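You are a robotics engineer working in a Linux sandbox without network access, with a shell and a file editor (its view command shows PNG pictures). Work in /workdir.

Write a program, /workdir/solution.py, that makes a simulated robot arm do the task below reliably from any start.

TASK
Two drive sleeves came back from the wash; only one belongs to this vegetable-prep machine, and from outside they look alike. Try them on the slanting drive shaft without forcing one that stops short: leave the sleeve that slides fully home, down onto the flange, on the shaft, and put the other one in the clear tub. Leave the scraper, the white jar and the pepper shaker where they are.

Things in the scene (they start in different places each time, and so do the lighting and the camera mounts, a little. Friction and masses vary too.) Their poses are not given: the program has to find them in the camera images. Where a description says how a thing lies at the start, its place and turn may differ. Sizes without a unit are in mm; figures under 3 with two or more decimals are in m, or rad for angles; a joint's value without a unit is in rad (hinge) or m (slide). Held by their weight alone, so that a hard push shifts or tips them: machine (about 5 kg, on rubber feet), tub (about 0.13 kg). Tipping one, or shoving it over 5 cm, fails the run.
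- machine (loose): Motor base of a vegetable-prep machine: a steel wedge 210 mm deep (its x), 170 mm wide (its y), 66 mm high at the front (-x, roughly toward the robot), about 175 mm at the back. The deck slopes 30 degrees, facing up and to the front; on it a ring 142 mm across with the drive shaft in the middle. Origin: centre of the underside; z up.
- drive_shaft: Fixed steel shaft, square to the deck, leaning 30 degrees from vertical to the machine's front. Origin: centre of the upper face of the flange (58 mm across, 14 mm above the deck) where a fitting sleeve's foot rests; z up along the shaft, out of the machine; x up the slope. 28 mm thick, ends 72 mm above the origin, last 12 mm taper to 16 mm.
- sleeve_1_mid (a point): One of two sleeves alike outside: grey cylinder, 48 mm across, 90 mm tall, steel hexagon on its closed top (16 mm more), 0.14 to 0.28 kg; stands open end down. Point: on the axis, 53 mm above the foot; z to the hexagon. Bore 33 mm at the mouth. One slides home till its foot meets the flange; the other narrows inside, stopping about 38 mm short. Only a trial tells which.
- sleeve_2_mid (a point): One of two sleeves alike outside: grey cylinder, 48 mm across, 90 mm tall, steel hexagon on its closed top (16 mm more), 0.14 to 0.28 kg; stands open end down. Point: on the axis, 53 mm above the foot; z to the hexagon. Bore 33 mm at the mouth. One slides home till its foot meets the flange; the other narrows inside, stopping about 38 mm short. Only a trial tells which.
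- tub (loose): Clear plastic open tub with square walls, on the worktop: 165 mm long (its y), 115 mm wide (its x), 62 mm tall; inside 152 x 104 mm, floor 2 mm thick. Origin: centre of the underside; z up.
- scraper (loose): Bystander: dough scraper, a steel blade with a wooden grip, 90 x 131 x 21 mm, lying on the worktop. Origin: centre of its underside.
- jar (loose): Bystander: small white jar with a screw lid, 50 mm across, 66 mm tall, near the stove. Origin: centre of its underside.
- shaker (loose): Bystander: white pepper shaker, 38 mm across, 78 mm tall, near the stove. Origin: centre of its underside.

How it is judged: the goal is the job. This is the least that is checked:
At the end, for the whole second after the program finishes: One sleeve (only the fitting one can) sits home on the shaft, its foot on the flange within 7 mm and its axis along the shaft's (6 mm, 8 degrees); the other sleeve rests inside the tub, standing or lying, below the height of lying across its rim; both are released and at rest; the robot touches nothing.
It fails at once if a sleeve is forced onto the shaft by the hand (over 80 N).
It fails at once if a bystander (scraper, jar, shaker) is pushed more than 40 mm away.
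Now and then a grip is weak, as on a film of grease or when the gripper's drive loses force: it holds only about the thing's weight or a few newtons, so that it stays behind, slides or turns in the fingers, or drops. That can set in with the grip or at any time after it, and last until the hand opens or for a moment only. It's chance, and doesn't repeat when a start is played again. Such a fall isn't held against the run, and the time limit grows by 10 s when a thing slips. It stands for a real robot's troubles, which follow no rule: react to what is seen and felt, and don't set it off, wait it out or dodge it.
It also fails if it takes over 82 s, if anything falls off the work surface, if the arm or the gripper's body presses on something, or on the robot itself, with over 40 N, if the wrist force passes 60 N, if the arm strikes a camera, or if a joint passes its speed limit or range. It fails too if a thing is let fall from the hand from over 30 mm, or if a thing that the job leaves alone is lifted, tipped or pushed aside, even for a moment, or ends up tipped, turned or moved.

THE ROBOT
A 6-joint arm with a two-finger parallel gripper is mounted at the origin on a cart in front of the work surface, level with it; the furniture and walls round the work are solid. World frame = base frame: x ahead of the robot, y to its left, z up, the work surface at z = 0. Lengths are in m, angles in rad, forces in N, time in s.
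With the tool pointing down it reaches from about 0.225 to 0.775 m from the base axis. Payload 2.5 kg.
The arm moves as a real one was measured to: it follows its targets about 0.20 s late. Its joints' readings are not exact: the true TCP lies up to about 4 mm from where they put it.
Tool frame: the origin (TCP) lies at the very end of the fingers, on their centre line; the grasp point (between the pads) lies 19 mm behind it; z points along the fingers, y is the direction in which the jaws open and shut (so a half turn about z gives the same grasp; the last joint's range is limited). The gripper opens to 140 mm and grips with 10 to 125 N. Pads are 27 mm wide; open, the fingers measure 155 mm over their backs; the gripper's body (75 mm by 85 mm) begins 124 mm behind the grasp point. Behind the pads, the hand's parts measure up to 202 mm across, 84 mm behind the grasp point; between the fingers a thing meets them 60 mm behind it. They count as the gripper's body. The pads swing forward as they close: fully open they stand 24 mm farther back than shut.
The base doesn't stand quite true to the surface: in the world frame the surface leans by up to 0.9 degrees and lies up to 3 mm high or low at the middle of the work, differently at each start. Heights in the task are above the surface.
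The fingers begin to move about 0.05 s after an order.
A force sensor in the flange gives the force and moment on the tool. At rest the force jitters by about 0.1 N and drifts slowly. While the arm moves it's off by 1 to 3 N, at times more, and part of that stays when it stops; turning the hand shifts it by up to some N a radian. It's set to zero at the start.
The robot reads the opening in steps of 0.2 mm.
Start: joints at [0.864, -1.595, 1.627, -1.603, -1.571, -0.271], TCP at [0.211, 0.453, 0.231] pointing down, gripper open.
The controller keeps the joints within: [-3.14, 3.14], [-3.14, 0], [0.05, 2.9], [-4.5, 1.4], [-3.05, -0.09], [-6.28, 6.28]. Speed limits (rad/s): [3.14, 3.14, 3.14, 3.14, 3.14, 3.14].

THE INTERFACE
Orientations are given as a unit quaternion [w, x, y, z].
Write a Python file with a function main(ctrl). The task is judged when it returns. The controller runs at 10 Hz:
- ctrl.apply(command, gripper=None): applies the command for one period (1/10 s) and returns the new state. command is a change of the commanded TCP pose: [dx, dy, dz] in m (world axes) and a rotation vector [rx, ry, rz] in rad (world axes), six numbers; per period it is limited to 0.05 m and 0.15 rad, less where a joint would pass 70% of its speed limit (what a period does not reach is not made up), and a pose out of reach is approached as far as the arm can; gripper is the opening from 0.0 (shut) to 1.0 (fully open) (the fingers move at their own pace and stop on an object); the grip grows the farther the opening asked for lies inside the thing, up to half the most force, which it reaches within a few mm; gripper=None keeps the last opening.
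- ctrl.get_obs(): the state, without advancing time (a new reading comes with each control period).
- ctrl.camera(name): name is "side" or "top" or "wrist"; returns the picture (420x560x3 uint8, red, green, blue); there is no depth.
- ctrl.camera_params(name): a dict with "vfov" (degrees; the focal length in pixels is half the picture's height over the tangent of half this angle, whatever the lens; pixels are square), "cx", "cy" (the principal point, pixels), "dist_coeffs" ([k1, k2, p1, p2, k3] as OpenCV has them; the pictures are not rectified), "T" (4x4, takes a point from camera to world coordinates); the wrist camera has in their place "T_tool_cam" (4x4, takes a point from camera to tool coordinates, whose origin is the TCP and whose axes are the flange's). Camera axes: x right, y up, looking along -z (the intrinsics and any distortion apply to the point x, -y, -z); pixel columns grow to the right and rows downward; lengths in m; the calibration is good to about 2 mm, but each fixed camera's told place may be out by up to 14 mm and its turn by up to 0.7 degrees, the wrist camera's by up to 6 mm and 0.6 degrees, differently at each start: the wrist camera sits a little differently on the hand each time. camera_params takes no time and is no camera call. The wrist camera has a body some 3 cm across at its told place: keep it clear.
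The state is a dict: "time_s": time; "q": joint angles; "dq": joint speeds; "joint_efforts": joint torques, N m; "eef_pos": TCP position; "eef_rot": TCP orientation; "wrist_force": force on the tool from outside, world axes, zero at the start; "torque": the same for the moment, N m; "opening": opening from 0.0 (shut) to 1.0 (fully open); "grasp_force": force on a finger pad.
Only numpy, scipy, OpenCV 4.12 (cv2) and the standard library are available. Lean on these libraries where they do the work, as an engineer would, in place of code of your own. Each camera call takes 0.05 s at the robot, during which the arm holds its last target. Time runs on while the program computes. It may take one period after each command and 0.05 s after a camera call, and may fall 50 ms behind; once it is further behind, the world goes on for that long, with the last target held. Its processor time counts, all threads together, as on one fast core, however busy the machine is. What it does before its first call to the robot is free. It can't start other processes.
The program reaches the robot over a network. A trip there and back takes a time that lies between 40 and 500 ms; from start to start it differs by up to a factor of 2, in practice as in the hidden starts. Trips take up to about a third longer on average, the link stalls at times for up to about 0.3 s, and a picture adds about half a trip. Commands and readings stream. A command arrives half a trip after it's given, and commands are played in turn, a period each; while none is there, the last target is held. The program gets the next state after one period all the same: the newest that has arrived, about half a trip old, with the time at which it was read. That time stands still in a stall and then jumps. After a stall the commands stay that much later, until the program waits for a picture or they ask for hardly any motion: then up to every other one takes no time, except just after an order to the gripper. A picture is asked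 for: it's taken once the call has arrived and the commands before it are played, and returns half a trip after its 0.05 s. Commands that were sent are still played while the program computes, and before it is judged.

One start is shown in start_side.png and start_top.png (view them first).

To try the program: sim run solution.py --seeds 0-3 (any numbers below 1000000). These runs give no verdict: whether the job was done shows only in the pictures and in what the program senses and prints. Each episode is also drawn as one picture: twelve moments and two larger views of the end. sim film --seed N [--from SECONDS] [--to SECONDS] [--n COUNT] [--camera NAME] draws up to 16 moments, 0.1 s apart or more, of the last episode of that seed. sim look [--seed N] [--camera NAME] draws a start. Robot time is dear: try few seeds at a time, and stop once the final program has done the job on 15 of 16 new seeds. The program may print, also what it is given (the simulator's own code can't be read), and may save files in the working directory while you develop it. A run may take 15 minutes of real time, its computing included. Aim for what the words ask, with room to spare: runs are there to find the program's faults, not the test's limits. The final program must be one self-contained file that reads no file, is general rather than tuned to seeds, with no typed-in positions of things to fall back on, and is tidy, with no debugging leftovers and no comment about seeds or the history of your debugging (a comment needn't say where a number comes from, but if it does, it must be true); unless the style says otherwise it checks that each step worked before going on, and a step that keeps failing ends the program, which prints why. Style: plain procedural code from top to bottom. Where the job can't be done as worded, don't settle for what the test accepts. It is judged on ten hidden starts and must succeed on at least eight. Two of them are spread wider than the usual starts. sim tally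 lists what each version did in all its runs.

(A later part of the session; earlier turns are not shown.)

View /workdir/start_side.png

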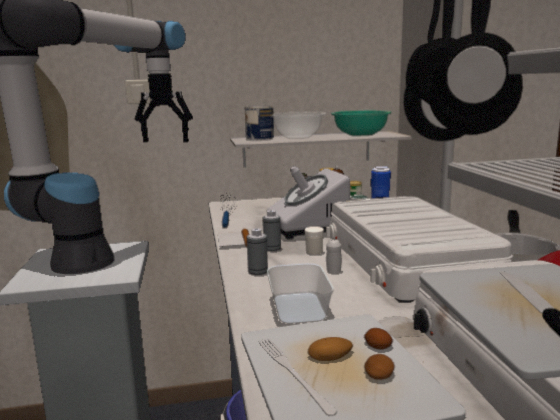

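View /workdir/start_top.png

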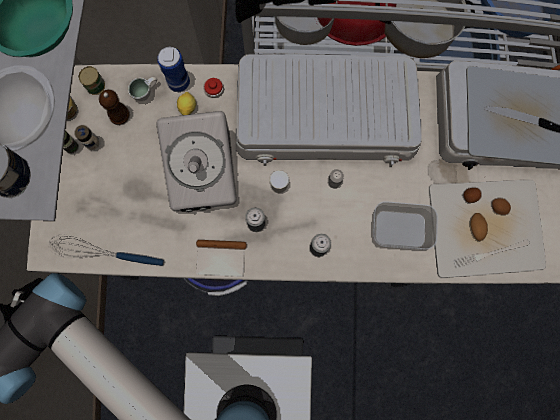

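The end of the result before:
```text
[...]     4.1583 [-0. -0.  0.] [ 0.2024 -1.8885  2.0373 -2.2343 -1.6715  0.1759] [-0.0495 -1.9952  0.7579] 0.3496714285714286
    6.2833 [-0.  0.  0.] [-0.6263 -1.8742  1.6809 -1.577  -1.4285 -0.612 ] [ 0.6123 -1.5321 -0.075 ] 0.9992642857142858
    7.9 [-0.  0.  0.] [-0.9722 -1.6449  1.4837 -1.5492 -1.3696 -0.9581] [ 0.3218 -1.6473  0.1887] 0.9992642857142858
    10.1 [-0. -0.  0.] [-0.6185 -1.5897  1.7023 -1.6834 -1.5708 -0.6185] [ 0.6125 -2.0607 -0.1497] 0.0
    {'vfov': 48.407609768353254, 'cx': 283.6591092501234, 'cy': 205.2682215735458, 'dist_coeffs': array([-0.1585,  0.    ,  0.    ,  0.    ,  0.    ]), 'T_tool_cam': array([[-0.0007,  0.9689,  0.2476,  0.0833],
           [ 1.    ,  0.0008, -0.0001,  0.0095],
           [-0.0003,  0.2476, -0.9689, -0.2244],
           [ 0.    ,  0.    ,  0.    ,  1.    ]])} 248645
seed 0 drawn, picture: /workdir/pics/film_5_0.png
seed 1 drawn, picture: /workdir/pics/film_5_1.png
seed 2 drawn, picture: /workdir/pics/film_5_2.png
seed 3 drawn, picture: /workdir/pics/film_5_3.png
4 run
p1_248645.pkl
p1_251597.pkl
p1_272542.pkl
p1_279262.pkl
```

```bash
cd /workdir; python3 -c "
import cv2,numpy as np,pickle,glob
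rows=[]
for f in ['272542','279262','251597','248645']:
    D=pickle.load(open(f'd/p1_{f}.pkl','rb'))
    rows.append([s[1][:,:,::-1] for s in D['shots'][3:]])
    print(D['par']['top'])
cv2.imwrite('m.png',np.vstack([np.hstack([r[i] for i in (0,1,4)]) for r in rows]))
cv2.imwrite('m2.png',np.vstack([np.hstack([r[i] for i in (2,3)]) for r in rows]))
"
```

View /workdir/m.png

View /workdir/m2.png

```text
{'vfov': 41.65019709442552, 'cx': 273.0004425084849, 'cy': 210.38637927849865, 'dist_coeffs': array([-0.20877939,  0.        ,  0.        ,  0.        ,  0.        ]), 'T': array([[-0.00311841,  0.98080528, -0.1949648 ,  0.27254235],
       [-0.99997394, -0.00432784, -0.00577766, -0.04127724],
       [-0.00651054,  0.1949417 ,  0.98079322,  1.39734954],
       [ 0.        ,  0.        ,  0.        ,  1.        ]])}
{'vfov': 41.65019709442552, 'cx': 273.0004425084849, 'cy': 210.38637927849865, 'dist_coeffs': array([-0.20877939,  0.        ,  0.        ,  0.        ,  0.        ]), 'T': array([[-1.87630882e-02,  9.87004268e-01, -1.59594866e-01,
         2.79262994e-01],
       [-9.99823694e-01, -1.86384071e-02,  2.27822342e-03,
        -3.61447988e-02],
       [-7.25977851e-04,  1.59609475e-01,  9.87179968e-01,
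         1.38656995e+00],
       [ 0.00000000e+00,  0.00000000e+00,  0.00000000e+00,
         1.00000000e+00]])}
{'vfov': 41.65019709442552, 'cx': 273.0004425084849, 'cy': 210.38637927849865, 'dist_coeffs': array([-0.20877939,  0.        ,  0.        ,  0.        ,  0.        ]), 'T': array([[-0.03014593,  0.97995744, -0.19691278,  0.25159735],
       [-0.99932452, -0.03369092, -0.01467706, -0.06341928],
       [-0.02101707,  0.19633731,  0.98031115,  1.42011059],
       [ 0.        ,  0.        ,  0.        ,  1.        ]])}
{'vfov': 41.65019709442552, 'cx': 273.0004425084849, 'cy': 210.38637927849865, 'dist_coeffs': array([-0.20877939,  0.        ,  0.        ,  0.        ,  0.        ]), 'T': array([[-0.01195408,  0.98108567, -0.19320457,  0.24864584],
       [-0.99991595, -0.01269846, -0.00261486, -0.05465703],
       [-0.0050188 ,  0.19315707,  0.98115501,  1.40852012],
       [ 0.        ,  0.        ,  0.        ,  1.        ]])}
```

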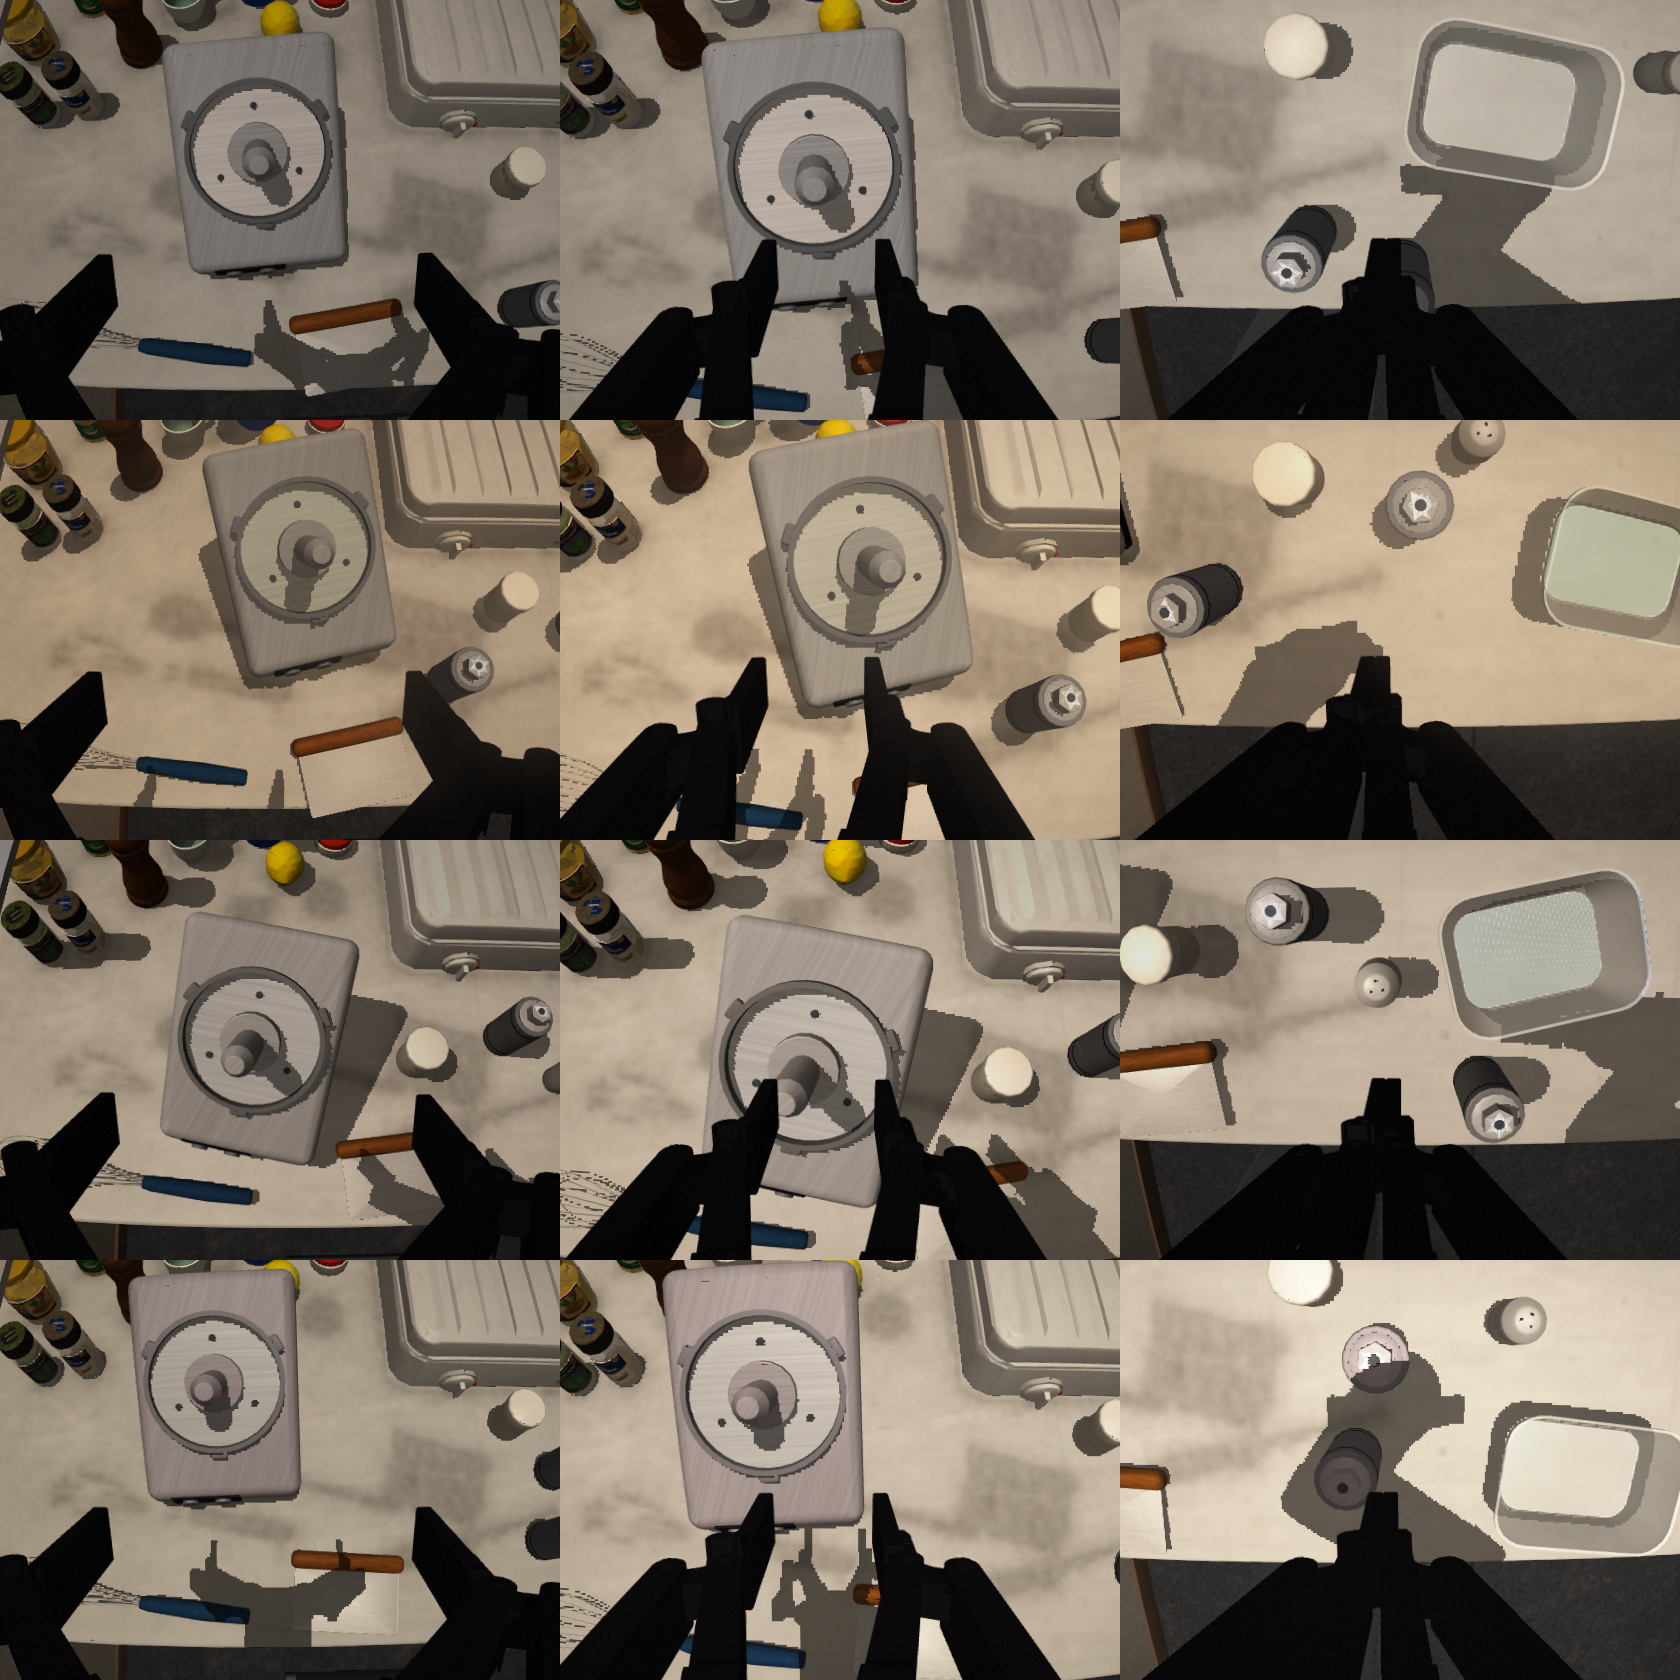

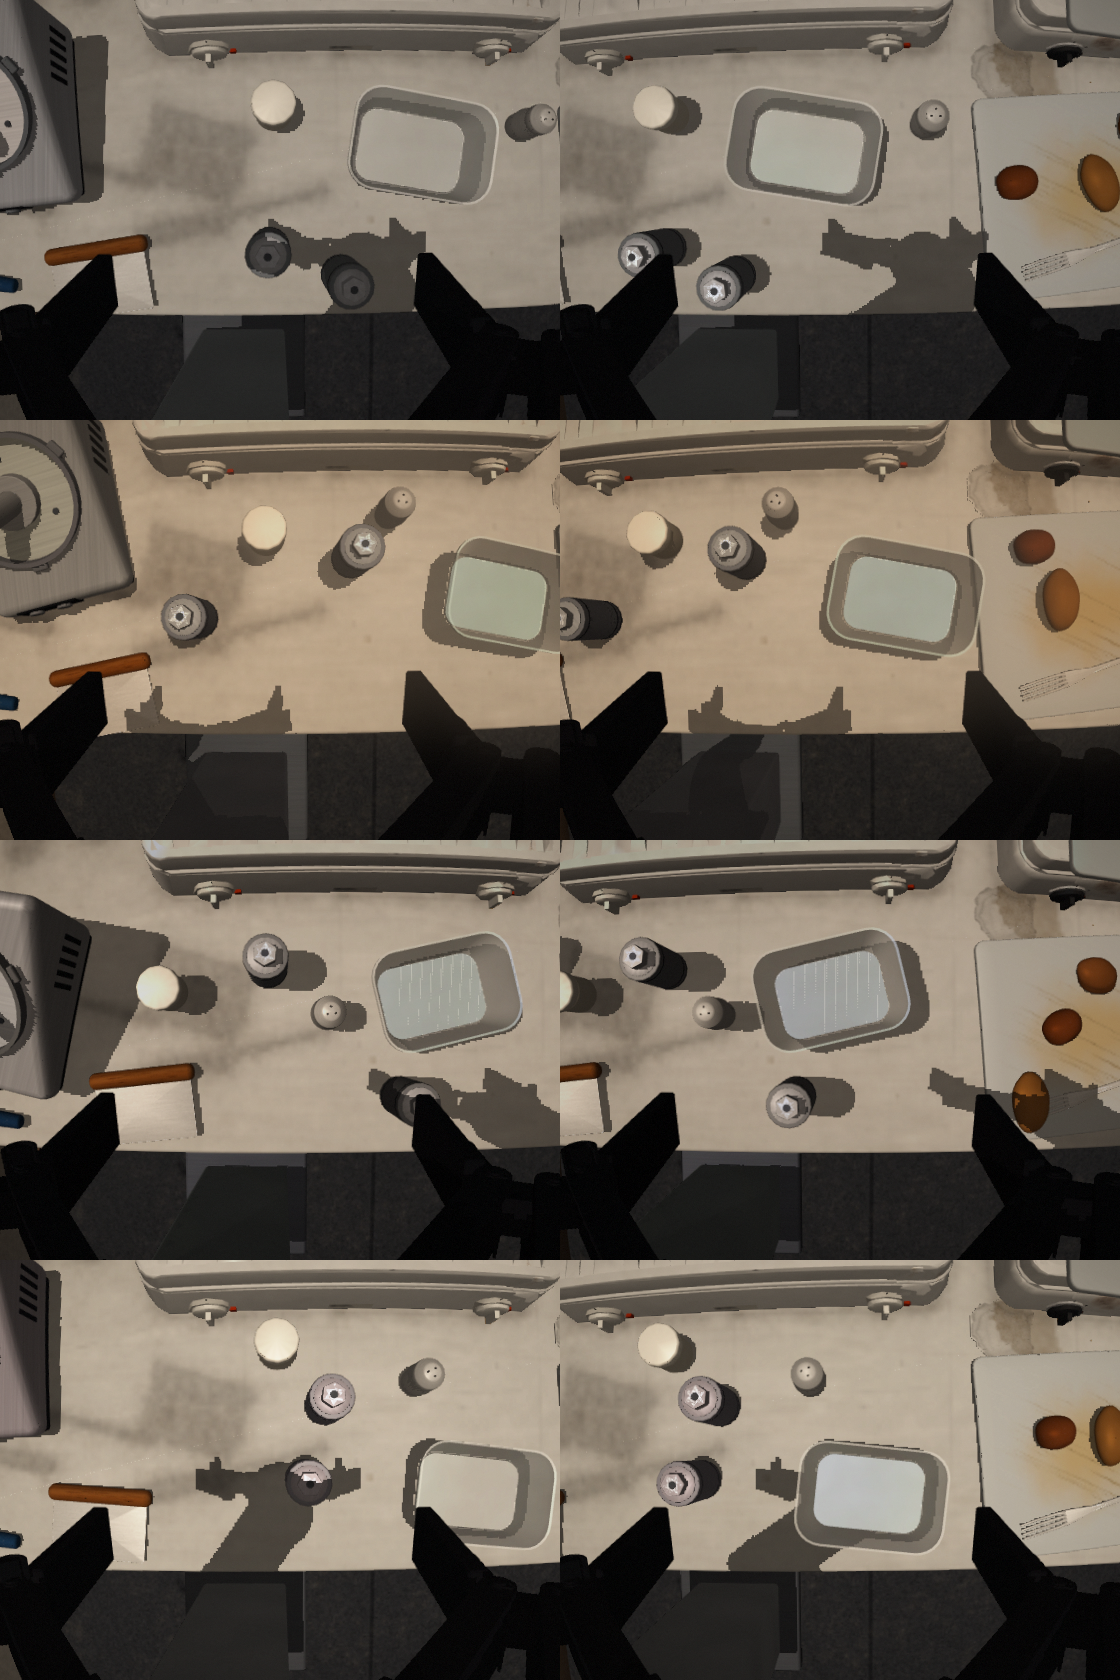

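```bash
cd /workdir; python3 -c "
import cv2,numpy as np,pickle,glob
def L(f,i): return pickle.load(open(f'd/p1_{f}.pkl','rb'))['shots'][i][1][:,:,::-1]
def Z(im,x,y,w,h,k): return cv2.resize(im[y:y+h,x:x+w],None,fx=k,fy=k,interpolation=cv2.INTER_CUBIC)
a=Z(L('272542',4),150,65,210,210,4); b=Z(L('251597',4),150,120,210,210,4)
c=Z(L('272542',7),110,180,140,140,6); d=Z(L('251597',7),280,20,280,280,3)
cv2.imwrite('m.png',np.vstack([np.hstack([a,b]),np.hstack([c,d])]))
a=Z(L('272542',0),120,120,330,180,3); b=Z(L('272542',1),200,150,198,180,5)
cv2.imwrite('m2.png',np.vstack([a,b]))
"
```

View /workdir/m.png

View /workdir/m2.png

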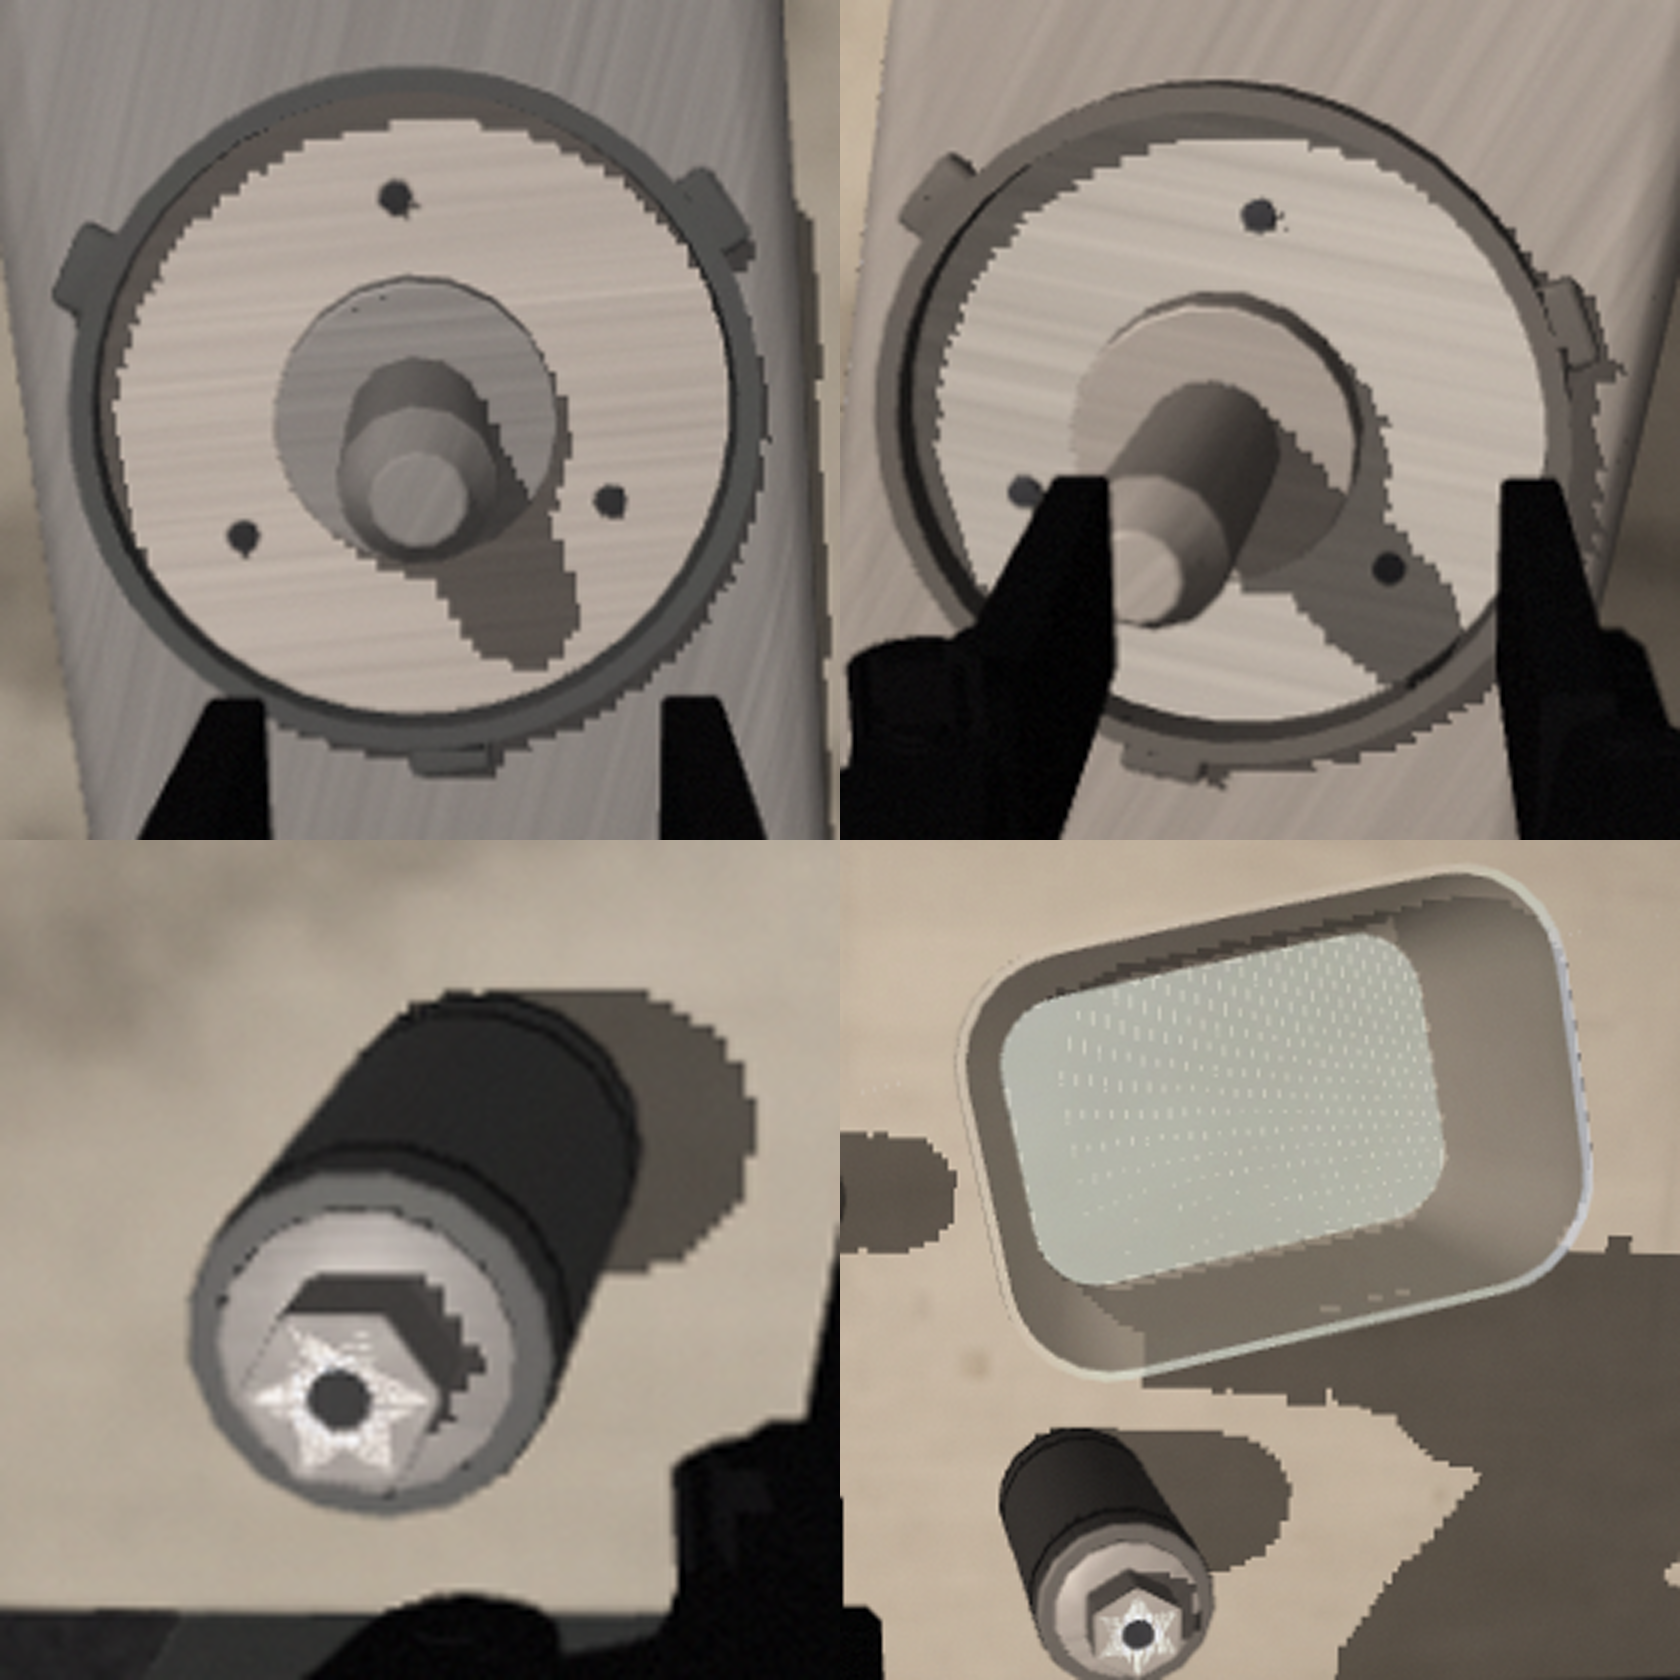

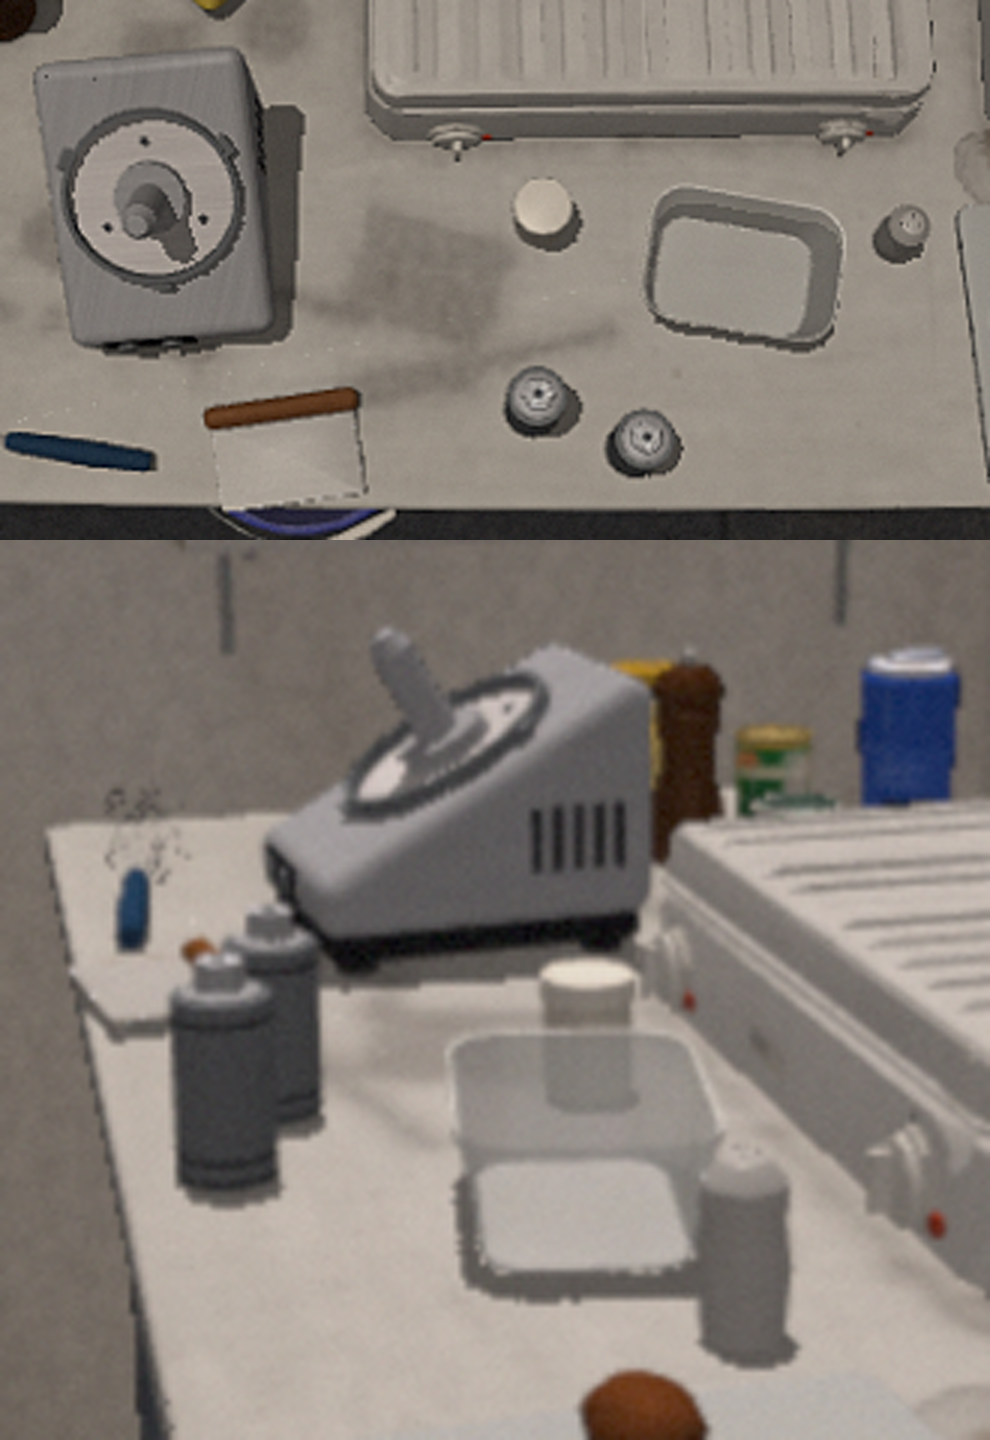

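```bash
cd /workdir; cat > vis.py <<'E'
import cv2, numpy as np
from scipy.optimize import least_squares
from scipy.spatial.transform import Rotation as Rot
SIZE=(640,480)
def pose(rot,pos):
    T=np.eye(4); T[:3,:3]=rot.as_matrix(); T[:3,3]=pos; return T
def tool_pose(o): return pose(Rot.from_quat(o['eef_rot'],scalar_first=True),o['eef_pos'])
def carry(T,p): return p@T[:3,:3].T+T[:3,3]
def make_view(img,par,T):
    f=img.shape[0]/2/np.tan(np.radians(par['vfov'])/2)
    K0=np.array([[f,0,par['cx']],[0,f,par['cy']],[0,0,1]])
    K=np.array([[f,0,SIZE[0]/2],[0,f,SIZE[1]/2],[0,0,1]])
    m=cv2.initUndistortRectifyMap(K0,np.asarray(par['dist_coeffs']),None,K,SIZE,cv2.CV_32FC1)
    rgb=cv2.remap(img,*m,cv2.INTER_LINEAR,borderMode=cv2.BORDER_REPLICATE)
    valid=(m[0]>1)&(m[0]<img.shape[1]-2)&(m[1]>1)&(m[1]<img.shape[0]-2)
    return dict(rgb=rgb,grey=rgb.astype(np.float32).mean(2),valid=valid,K=K,T=T@np.diag([1,-1,-1,1.]))
def project(v,p):
    c=(p-v['T'][:3,3])@v['T'][:3,:3]
    return c[...,:2]/c[...,2:]*v['K'][0,0]+v['K'][:2,2]
def sample(im,uv):
    uv=uv.astype(np.float32)
    return cv2.remap(im,uv[...,0],uv[...,1],cv2.INTER_LINEAR,borderMode=cv2.BORDER_REPLICATE)
def draw(v,pts,col=(0,255,0),k=3,im=None):
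    if im is None: im=cv2.resize(v['rgb'][:,:,::-1],None,fx=k,fy=k,interpolation=cv2.INTER_CUBIC)
    for u in project(v,pts): cv2.circle(im,tuple(np.round((u+.5)*k-.5).astype(int)),1,col,-1)
    return im
E
cat > t1.py <<'E'
from vis import *
import pickle
rows=[]
for f in ['272542','279262']:
    D=pickle.load(open(f'd/p1_{f}.pkl','rb')); par=D['par']['wrist']
    for i in (3,4):
        v=make_view(D['shots'][i][1],par,par['T_tool_cam']); w=D['shots'][i][2]['opening']*.07
        z=-.024 if i==3 else -0.002
        P=np.array([[x,s*y,z+dz] for x in(-.0135,.0135) for s in(-1,1) for y in (w,w+.0075) for dz in (0,-.03)])
        v['rgb']=(255*(v['rgb']/255)**.5).astype(np.uint8)
        rows.append(draw(v,P)[750:1250,150:1800])
cv2.imwrite('m.png',np.vstack(rows))
E
python3 t1.py
```

View /workdir/m.png

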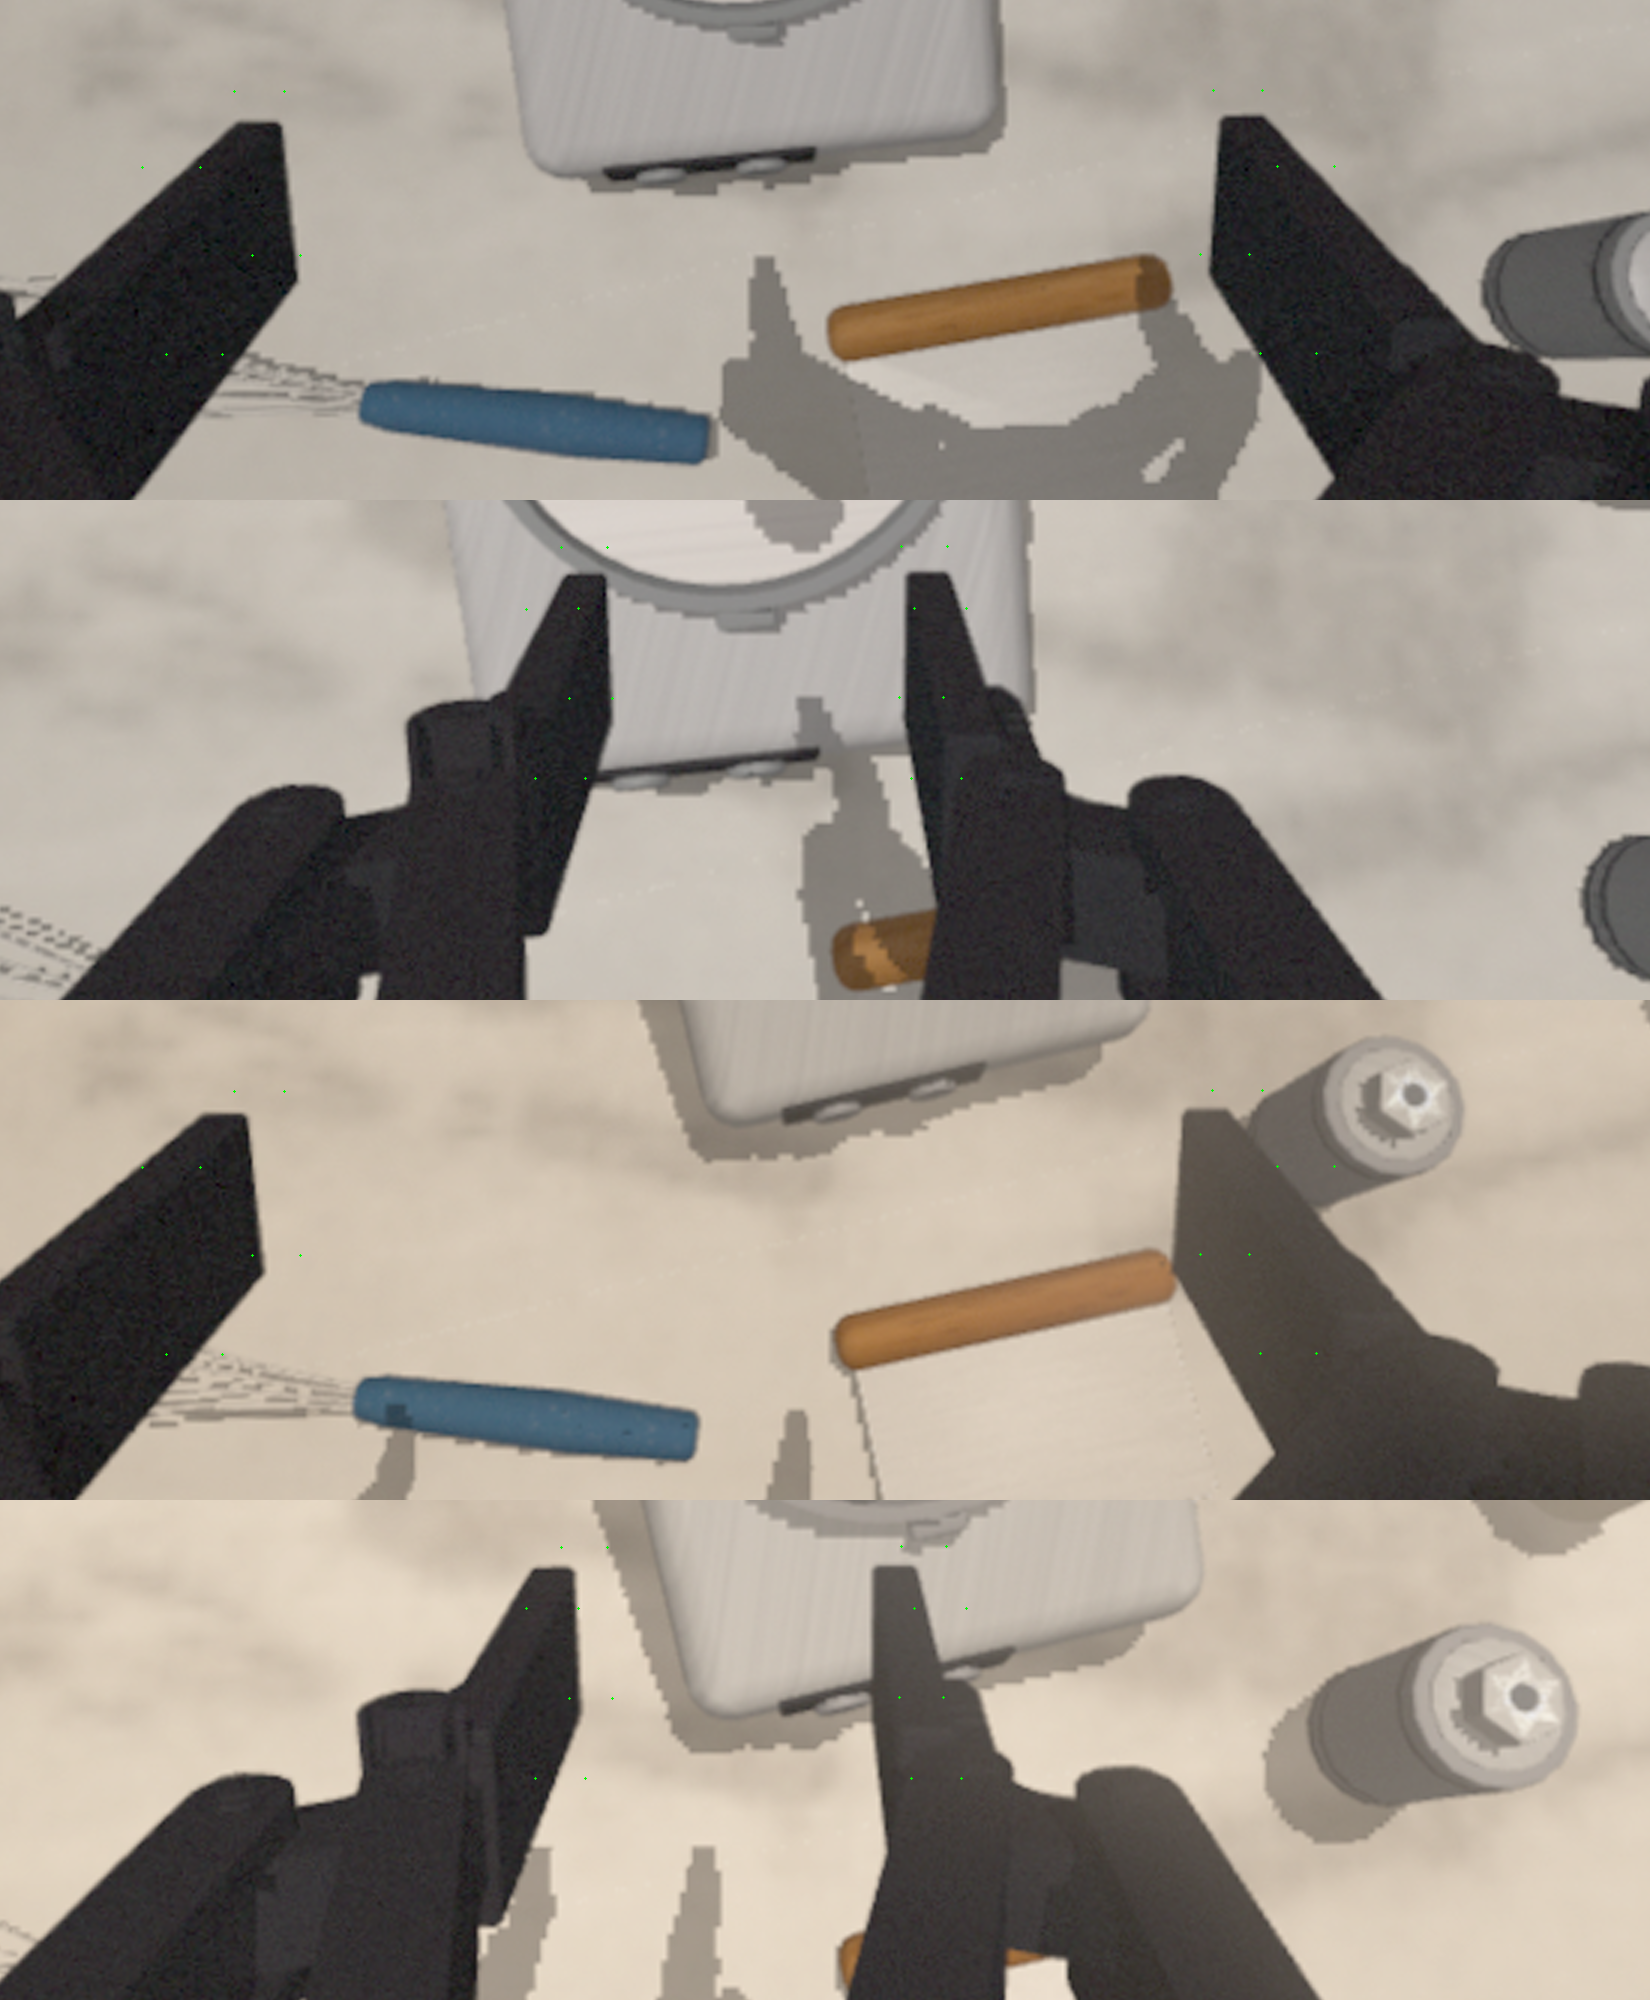

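```bash
cd /workdir; cat >> vis.py <<'E'
def line(a,b,n,sign=0):
    """rows: point(3), tangent(3), sign"""
    a,b=np.array(a,float),np.array(b,float)
    p=a+np.linspace(.1,.9,n)[:,None]*(b-a)
    return np.c_[p,np.tile((b-a)/np.linalg.norm(b-a),(n,1)),np.full(n,sign)]
def circle(r,z,n,sign=0,c=(0,0)):
    a=np.linspace(0,2*np.pi,n,endpoint=False)
    return np.c_[c[0]+r*np.cos(a),c[1]+r*np.sin(a),np.full(n,z),-np.sin(a),np.cos(a),np.zeros(n),np.full(n,sign)]
def place(T,e): return np.c_[carry(T,e[:,:3]),e[:,3:6]@T[:3,:3].T,e[:,6]]
def trace(v,e):
    uv=project(v,e[:,:3]); t=project(v,e[:,:3]+1e-4*e[:,3:6])-uv
    t/=np.linalg.norm(t,axis=1,keepdims=True)+1e-12
    return uv,np.c_[-t[:,1],t[:,0]]   # for ccw circle seen from +z: outward
def find_edges(v,e,reach):
    uv,n=trace(v,e); s=np.arange(-reach-1,reach+1.01,.5)
    prof=sample(v['grey'],uv[:,None]+s[None,:,None]*n[:,None])
    g=(prof[:,2:]-prof[:,:-2]); 
    g=np.where(e[:,6:]==0,abs(g),g*e[:,6:]); s=s[1:-1]
    rel=g/(prof[:,1:-1]+20)
    peak=(g[:,1:-1]>=g[:,2:])&(g[:,1:-1]>g[:,:-2])&(rel[:,1:-1]>.025)
    sc=np.where(peak,np.minimum(rel[:,1:-1],.25)*np.exp(-.5*(s[1:-1]/reach)**2),0)
    k=sc.argmax(1)+1; i=np.arange(len(e))
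    a,b,c=g[i,k-1],g[i,k],g[i,k+1]
    off=s[k]+.25*(a-c)/np.minimum(a-2*b+c,-1e-6)
    ok=(sc.max(1)>0)&(sample(v['valid'].astype(np.float32),uv[None])[0]>.99)
    return uv+off[:,None]*n,n,ok
def fit(views,model,x0,sigma,reaches=(6,3,2)):
    x0=np.array(x0,float); sigma=np.array(sigma,float); z=np.zeros(len(x0))
    for r in reaches:
        found=[find_edges(v,model(x0+z*sigma,v),r) for v in views]
        def res(z):
            return np.concatenate([((project(v,model(x0+z*sigma,v)[:,:3])-t)*n).sum(1)[ok] for v,(t,n,ok) in zip(views,found)]+[z*.5])
        s=least_squares(res,z,loss='cauchy',f_scale=max(.5,r/4),max_nfev=15); z=s.x
    return x0+z*sigma,(abs(s.fun[:-len(z)])<1).sum()/sum(len(f[2]) for f in found),np.median(abs(s.fun[:-len(z)]))
E
for s in $(seq 10 33); do sim look --seed $s --camera wrist; done | tail -1
cat > t2.py <<'E'
from vis import *
import pickle
np.set_printoptions(precision=2,suppress=True,linewidth=200)
def fingers(w,z,hw=.0135,th=.0068,sl=.1):
    E=[]
    for s in (1,-1):
        c=[(hw,s*(w+th+sl*.03),z-.03),(hw,s*(w+th),z),(hw,s*w,z),(-hw,s*w,z),(-hw,s*w,z-.03)]
        for a,b,n in zip(c,c[1:],(10,8,12,12)): E.append(line(a,b,n,s))
    return np.vstack(E)
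def camfit(v,w,z):
    T0=v['T']
    def M(x): # moves tool in the camera's view
        D=pose(Rot.from_rotvec(x[3:6]),[0,0,0]); D[:3,3]=T0[:3,3]-D[:3,:3]@T0[:3,3]+x[:3]; return D
    best=None
    e=fingers(w,z); uv,n=trace(v,e); lg=np.log(cv2.GaussianBlur(v['grey'],(0,0),1)+20)
    sh=np.mgrid[-24:25:1.5,-24:25:1.5].reshape(2,-1).T
    q=uv[None]+sh[:,None]
    sc=np.clip((sample(lg,q+2*n)-sample(lg,q-2*n))*e[:,6],-.4,.4).mean(1); d=sh[sc.argmax()]*.212/467
    x0=np.r_[T0[:3,:2]@d,0,0,0,0.0135,.0068,.1]
    x,f,m=fit([v],lambda x,v:place(M(x),fingers(w,z,*x[6:])),x0,[.004]*3+[.005]*3+[.002,.002,.2],(5,3,2))
    return x,f,m,sc.max()
D=pickle.load(open(f'd/p1_272542.pkl','rb')); par=D['par']['wrist']
X=[]
for i in range(9,33):
    v=make_view(cv2.imread(f'pics/look_{i}.png')[:,:,::-1].copy(),par,par['T_tool_cam'])
    x,f,m,sc=camfit(v,.07,-.024); print(x*1000,f,m,sc); X.append(x)
print(np.mean(X,0)*1000,np.std(X,0)*1000)
for f in ['272542','279262','251597','248645']:
    D=pickle.load(open(f'd/p1_{f}.pkl','rb'))
    for i in (2,3,5,6,4):
        v=make_view(D['shots'][i][1],par,par['T_tool_cam']); w=D['shots'][i][2]['opening']*.07
        x,ff,m,sc=camfit(v,w,-.024 if i!=4 else -.002); print(f,i,x*1000,ff,m,sc)
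E
python3 t2.py
```

```text
picture: /workdir/pics/look_32.png
[-3.   -4.58  1.37  2.98  1.15 -3.77 13.1   6.67 -1.81] 0.9880952380952381 0.15510496592452053 0.3549800997688656
[-4.12  0.06  0.76 -7.37 -0.53  0.93 13.12  6.62  0.36] 1.0 0.12185604418973123 0.3500606247356959
[ 0.35 -3.   -0.09  1.97 -0.82  2.68 13.37 10.34  6.81] 0.5952380952380952 0.24462034301738023 0.26068414790289735
[ 0.3   2.15 -4.19 -3.32  2.14  2.62 13.17  6.43  7.98] 1.0 0.09814004397399659 0.2858000914255778
[-2.06 -0.76 -2.35 -2.49  2.   -4.66 13.23  6.31  2.47] 0.9404761904761905 0.21152374766669613 0.34493583611079615
[ 1.68 -6.08 -3.16  6.51 -4.7  -4.87 13.02  6.81  9.14] 0.7142857142857143 0.20584968047150137 0.2667889061428252
[-2.09 -3.69 -4.34 -7.72 -2.02 -3.59 13.31  6.1   4.26] 0.9642857142857143 0.20726115854420912 0.2886925294285729
[ 4.07 -2.86 -4.99 -7.27 -0.6   3.36 12.97  6.91 -3.08] 0.9642857142857143 0.12500644974660224 0.2530201469148908
[-2.74  0.08 -5.16 -1.84 -1.22  4.76 13.07  6.67  1.51] 1.0 0.18679314881832723 0.27100132987612763
[-0.72 -4.02 -1.37 -1.94  1.56  5.3  13.18  6.5  -3.17] 1.0 0.14807934713980014 0.3575216333071391
[ 0.54 -0.9  -3.52  0.77 -0.78 -3.17 13.06  6.46 15.47] 0.9761904761904762 0.14199261365315716 0.30200284378869197
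[ 2.4  -1.94 -2.75 -7.21  0.78 -2.72 13.13  6.48  1.79] 0.9880952380952381 0.12339629539035216 0.32713098185403006
[-1.5   0.39  0.75  1.99  0.71 -2.63 13.1   6.7  -5.32] 1.0 0.16090842618925874 0.37281045005435026
[-0.7  -0.57 -5.95 -4.75 -2.96  4.08 13.06  6.67  3.59] 0.9642857142857143 0.1714578668776052 0.268917479401543
[ 5.56 -6.13  0.35 -0.42 -1.   -4.91 13.05  6.73 -5.44] 1.0 0.13360047412638376 0.3742059247834342
[-2.06 -5.26 -1.95  1.63  1.73 -6.72 13.06  6.7  -1.25] 0.9880952380952381 0.20569203854716422 0.35547058752604893
[-3.92 -1.68 -2.71  1.75 -1.52  5.18 13.07  6.51  7.68] 1.0 0.14791034265607564 0.35867605209350584
[ 0.88  2.34  0.86 -4.65  0.22 -0.4  12.97  6.84  3.55] 0.9880952380952381 0.12944231878448864 0.3752860307693481
[ 3.09 -4.74  0.9  -6.81  3.15 -1.36 12.97  6.86 -5.22] 0.9880952380952381 0.15254571649336868 0.37580328668866836
[-2.44 -1.03 -3.91  0.6  -1.09 -9.47 13.11  6.55  2.95] 0.9642857142857143 0.20248202216252825 0.308290562175569
[-2.76 -0.72  1.33  3.56  2.24 -2.98 13.01  6.77  0.34] 1.0 0.1483836677096834 0.36324519202822725
[ 3.58  3.97 -1.82 -4.68 -0.81  9.44 13.06  6.49  8.42] 0.9880952380952381 0.16676114637184666 0.33560840004966375
[ 1.13 -1.43 -3.81  0.49 -0.39  6.2  13.07  6.61  2.27] 1.0 0.12832756930650008 0.295666575999487
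[ 5.68  0.68 -0.46  4.22  1.93  9.04 13.01  6.63  8.07] 0.9880952380952381 0.21333127527423545 0.35972328640165785
[ 0.05 -1.66 -1.92 -1.42 -0.04  0.1  13.09  6.77  2.56] [2.83 2.62 2.26 4.1  1.81 4.98 0.1  0.77 5.2 ]
272542 2 [-2.95  1.56 -2.83  6.07 -0.02 -3.55 13.03  6.67 10.44] 1.0 0.16490719936436585 0.35174137978326697
272542 3 [-2.95  1.76 -2.82  7.12  0.16 -3.38 13.04  6.75  3.19] 1.0 0.13822427001670676 0.35457281952812547
272542 5 [-3.    2.38 -3.16  9.06  1.09 -1.66 13.07  6.65  3.08] 1.0 0.1484508908776216 0.32558730613617665
272542 6 [-2.95  2.03 -3.14  7.88  0.84 -2.63 13.06  6.69  2.34] 1.0 0.14911297153793698 0.31457066081819074
272542 4 [-2.87  3.06 -3.36 12.46  0.15 -2.01 12.98  7.14  2.14] 1.0 0.08532267580765371 0.3814091756230308
279262 2 [-2.14 -4.26 -2.03  4.    0.52 -1.9  13.07  6.72  0.77] 0.9880952380952381 0.18720122379264842 0.34890950293768014
279262 3 [-2.32 -5.02 -2.21  1.27  1.66 -3.76 13.05  6.62  7.39] 1.0 0.09191188290595351 0.3501313726107279
279262 5 [-2.01 -4.93 -2.37  1.49  0.67 -3.49 13.04  6.71  0.78] 1.0 0.11161056334588824 0.3223140461104257
279262 6 [-2.09 -5.18 -2.41  0.64  1.05 -4.01 13.03  6.73  2.03] 0.9880952380952381 0.10298231926440628 0.3458026318323044
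279262 4 [-2.24 -3.66 -2.07  6.17  0.3  -0.61 12.95  7.22  1.9 ] 1.0 0.0870411304303397 0.382757068248022
251597 2 [-4.22  0.01 -0.31 -3.61  1.04  5.2  12.97  6.91  1.39] 1.0 0.09682265809336757 0.3671005918866111
251597 3 [-4.01 -0.7  -0.28 -5.97  0.6   3.25 13.05  6.66  4.66] 1.0 0.06601640997394884 0.36115974131084616
251597 5 [-3.99 -1.13 -0.68 -7.68  1.31  2.33 13.02  6.66  3.2 ] 1.0 0.06892360567283275 0.3489793868291945
251597 6 [-4.04 -0.85 -0.61 -6.55  1.43  2.85 13.01  6.67  4.39] 1.0 0.07232409568826514 0.3383677335012526
251597 4 [-3.95  1.22 -0.91  1.07  0.58  6.87 13.01  7.05  5.23] 1.0 0.08019450249589513 0.37035742089861906
248645 2 [ 0.75 -0.53 -3.45  2.14 -0.66 -0.79 13.08  6.63  1.21] 1.0 0.13032211531985782 0.3091502638090224
248645 3 [ 0.84 -0.49 -3.46  2.59 -1.36 -1.   13.04  6.74  1.21] 1.0 0.07694167804747273 0.3221156642550513
248645 5 [ 0.77 -0.36 -3.8   3.16 -0.34 -0.97 12.99  6.7   5.27] 1.0 0.08408703393688474 0.27651841356640766
248645 6 [ 0.82 -0.46 -3.82  2.65 -0.54 -1.05 12.99  6.69  2.89] 1.0 0.06988147411051909 0.2782572848456247
248645 4 [ 0.53  0.83 -4.21  7.39  0.45  1.55 12.99  7.02  5.85] 1.0 0.09409829324172775 0.3895115012214297
```

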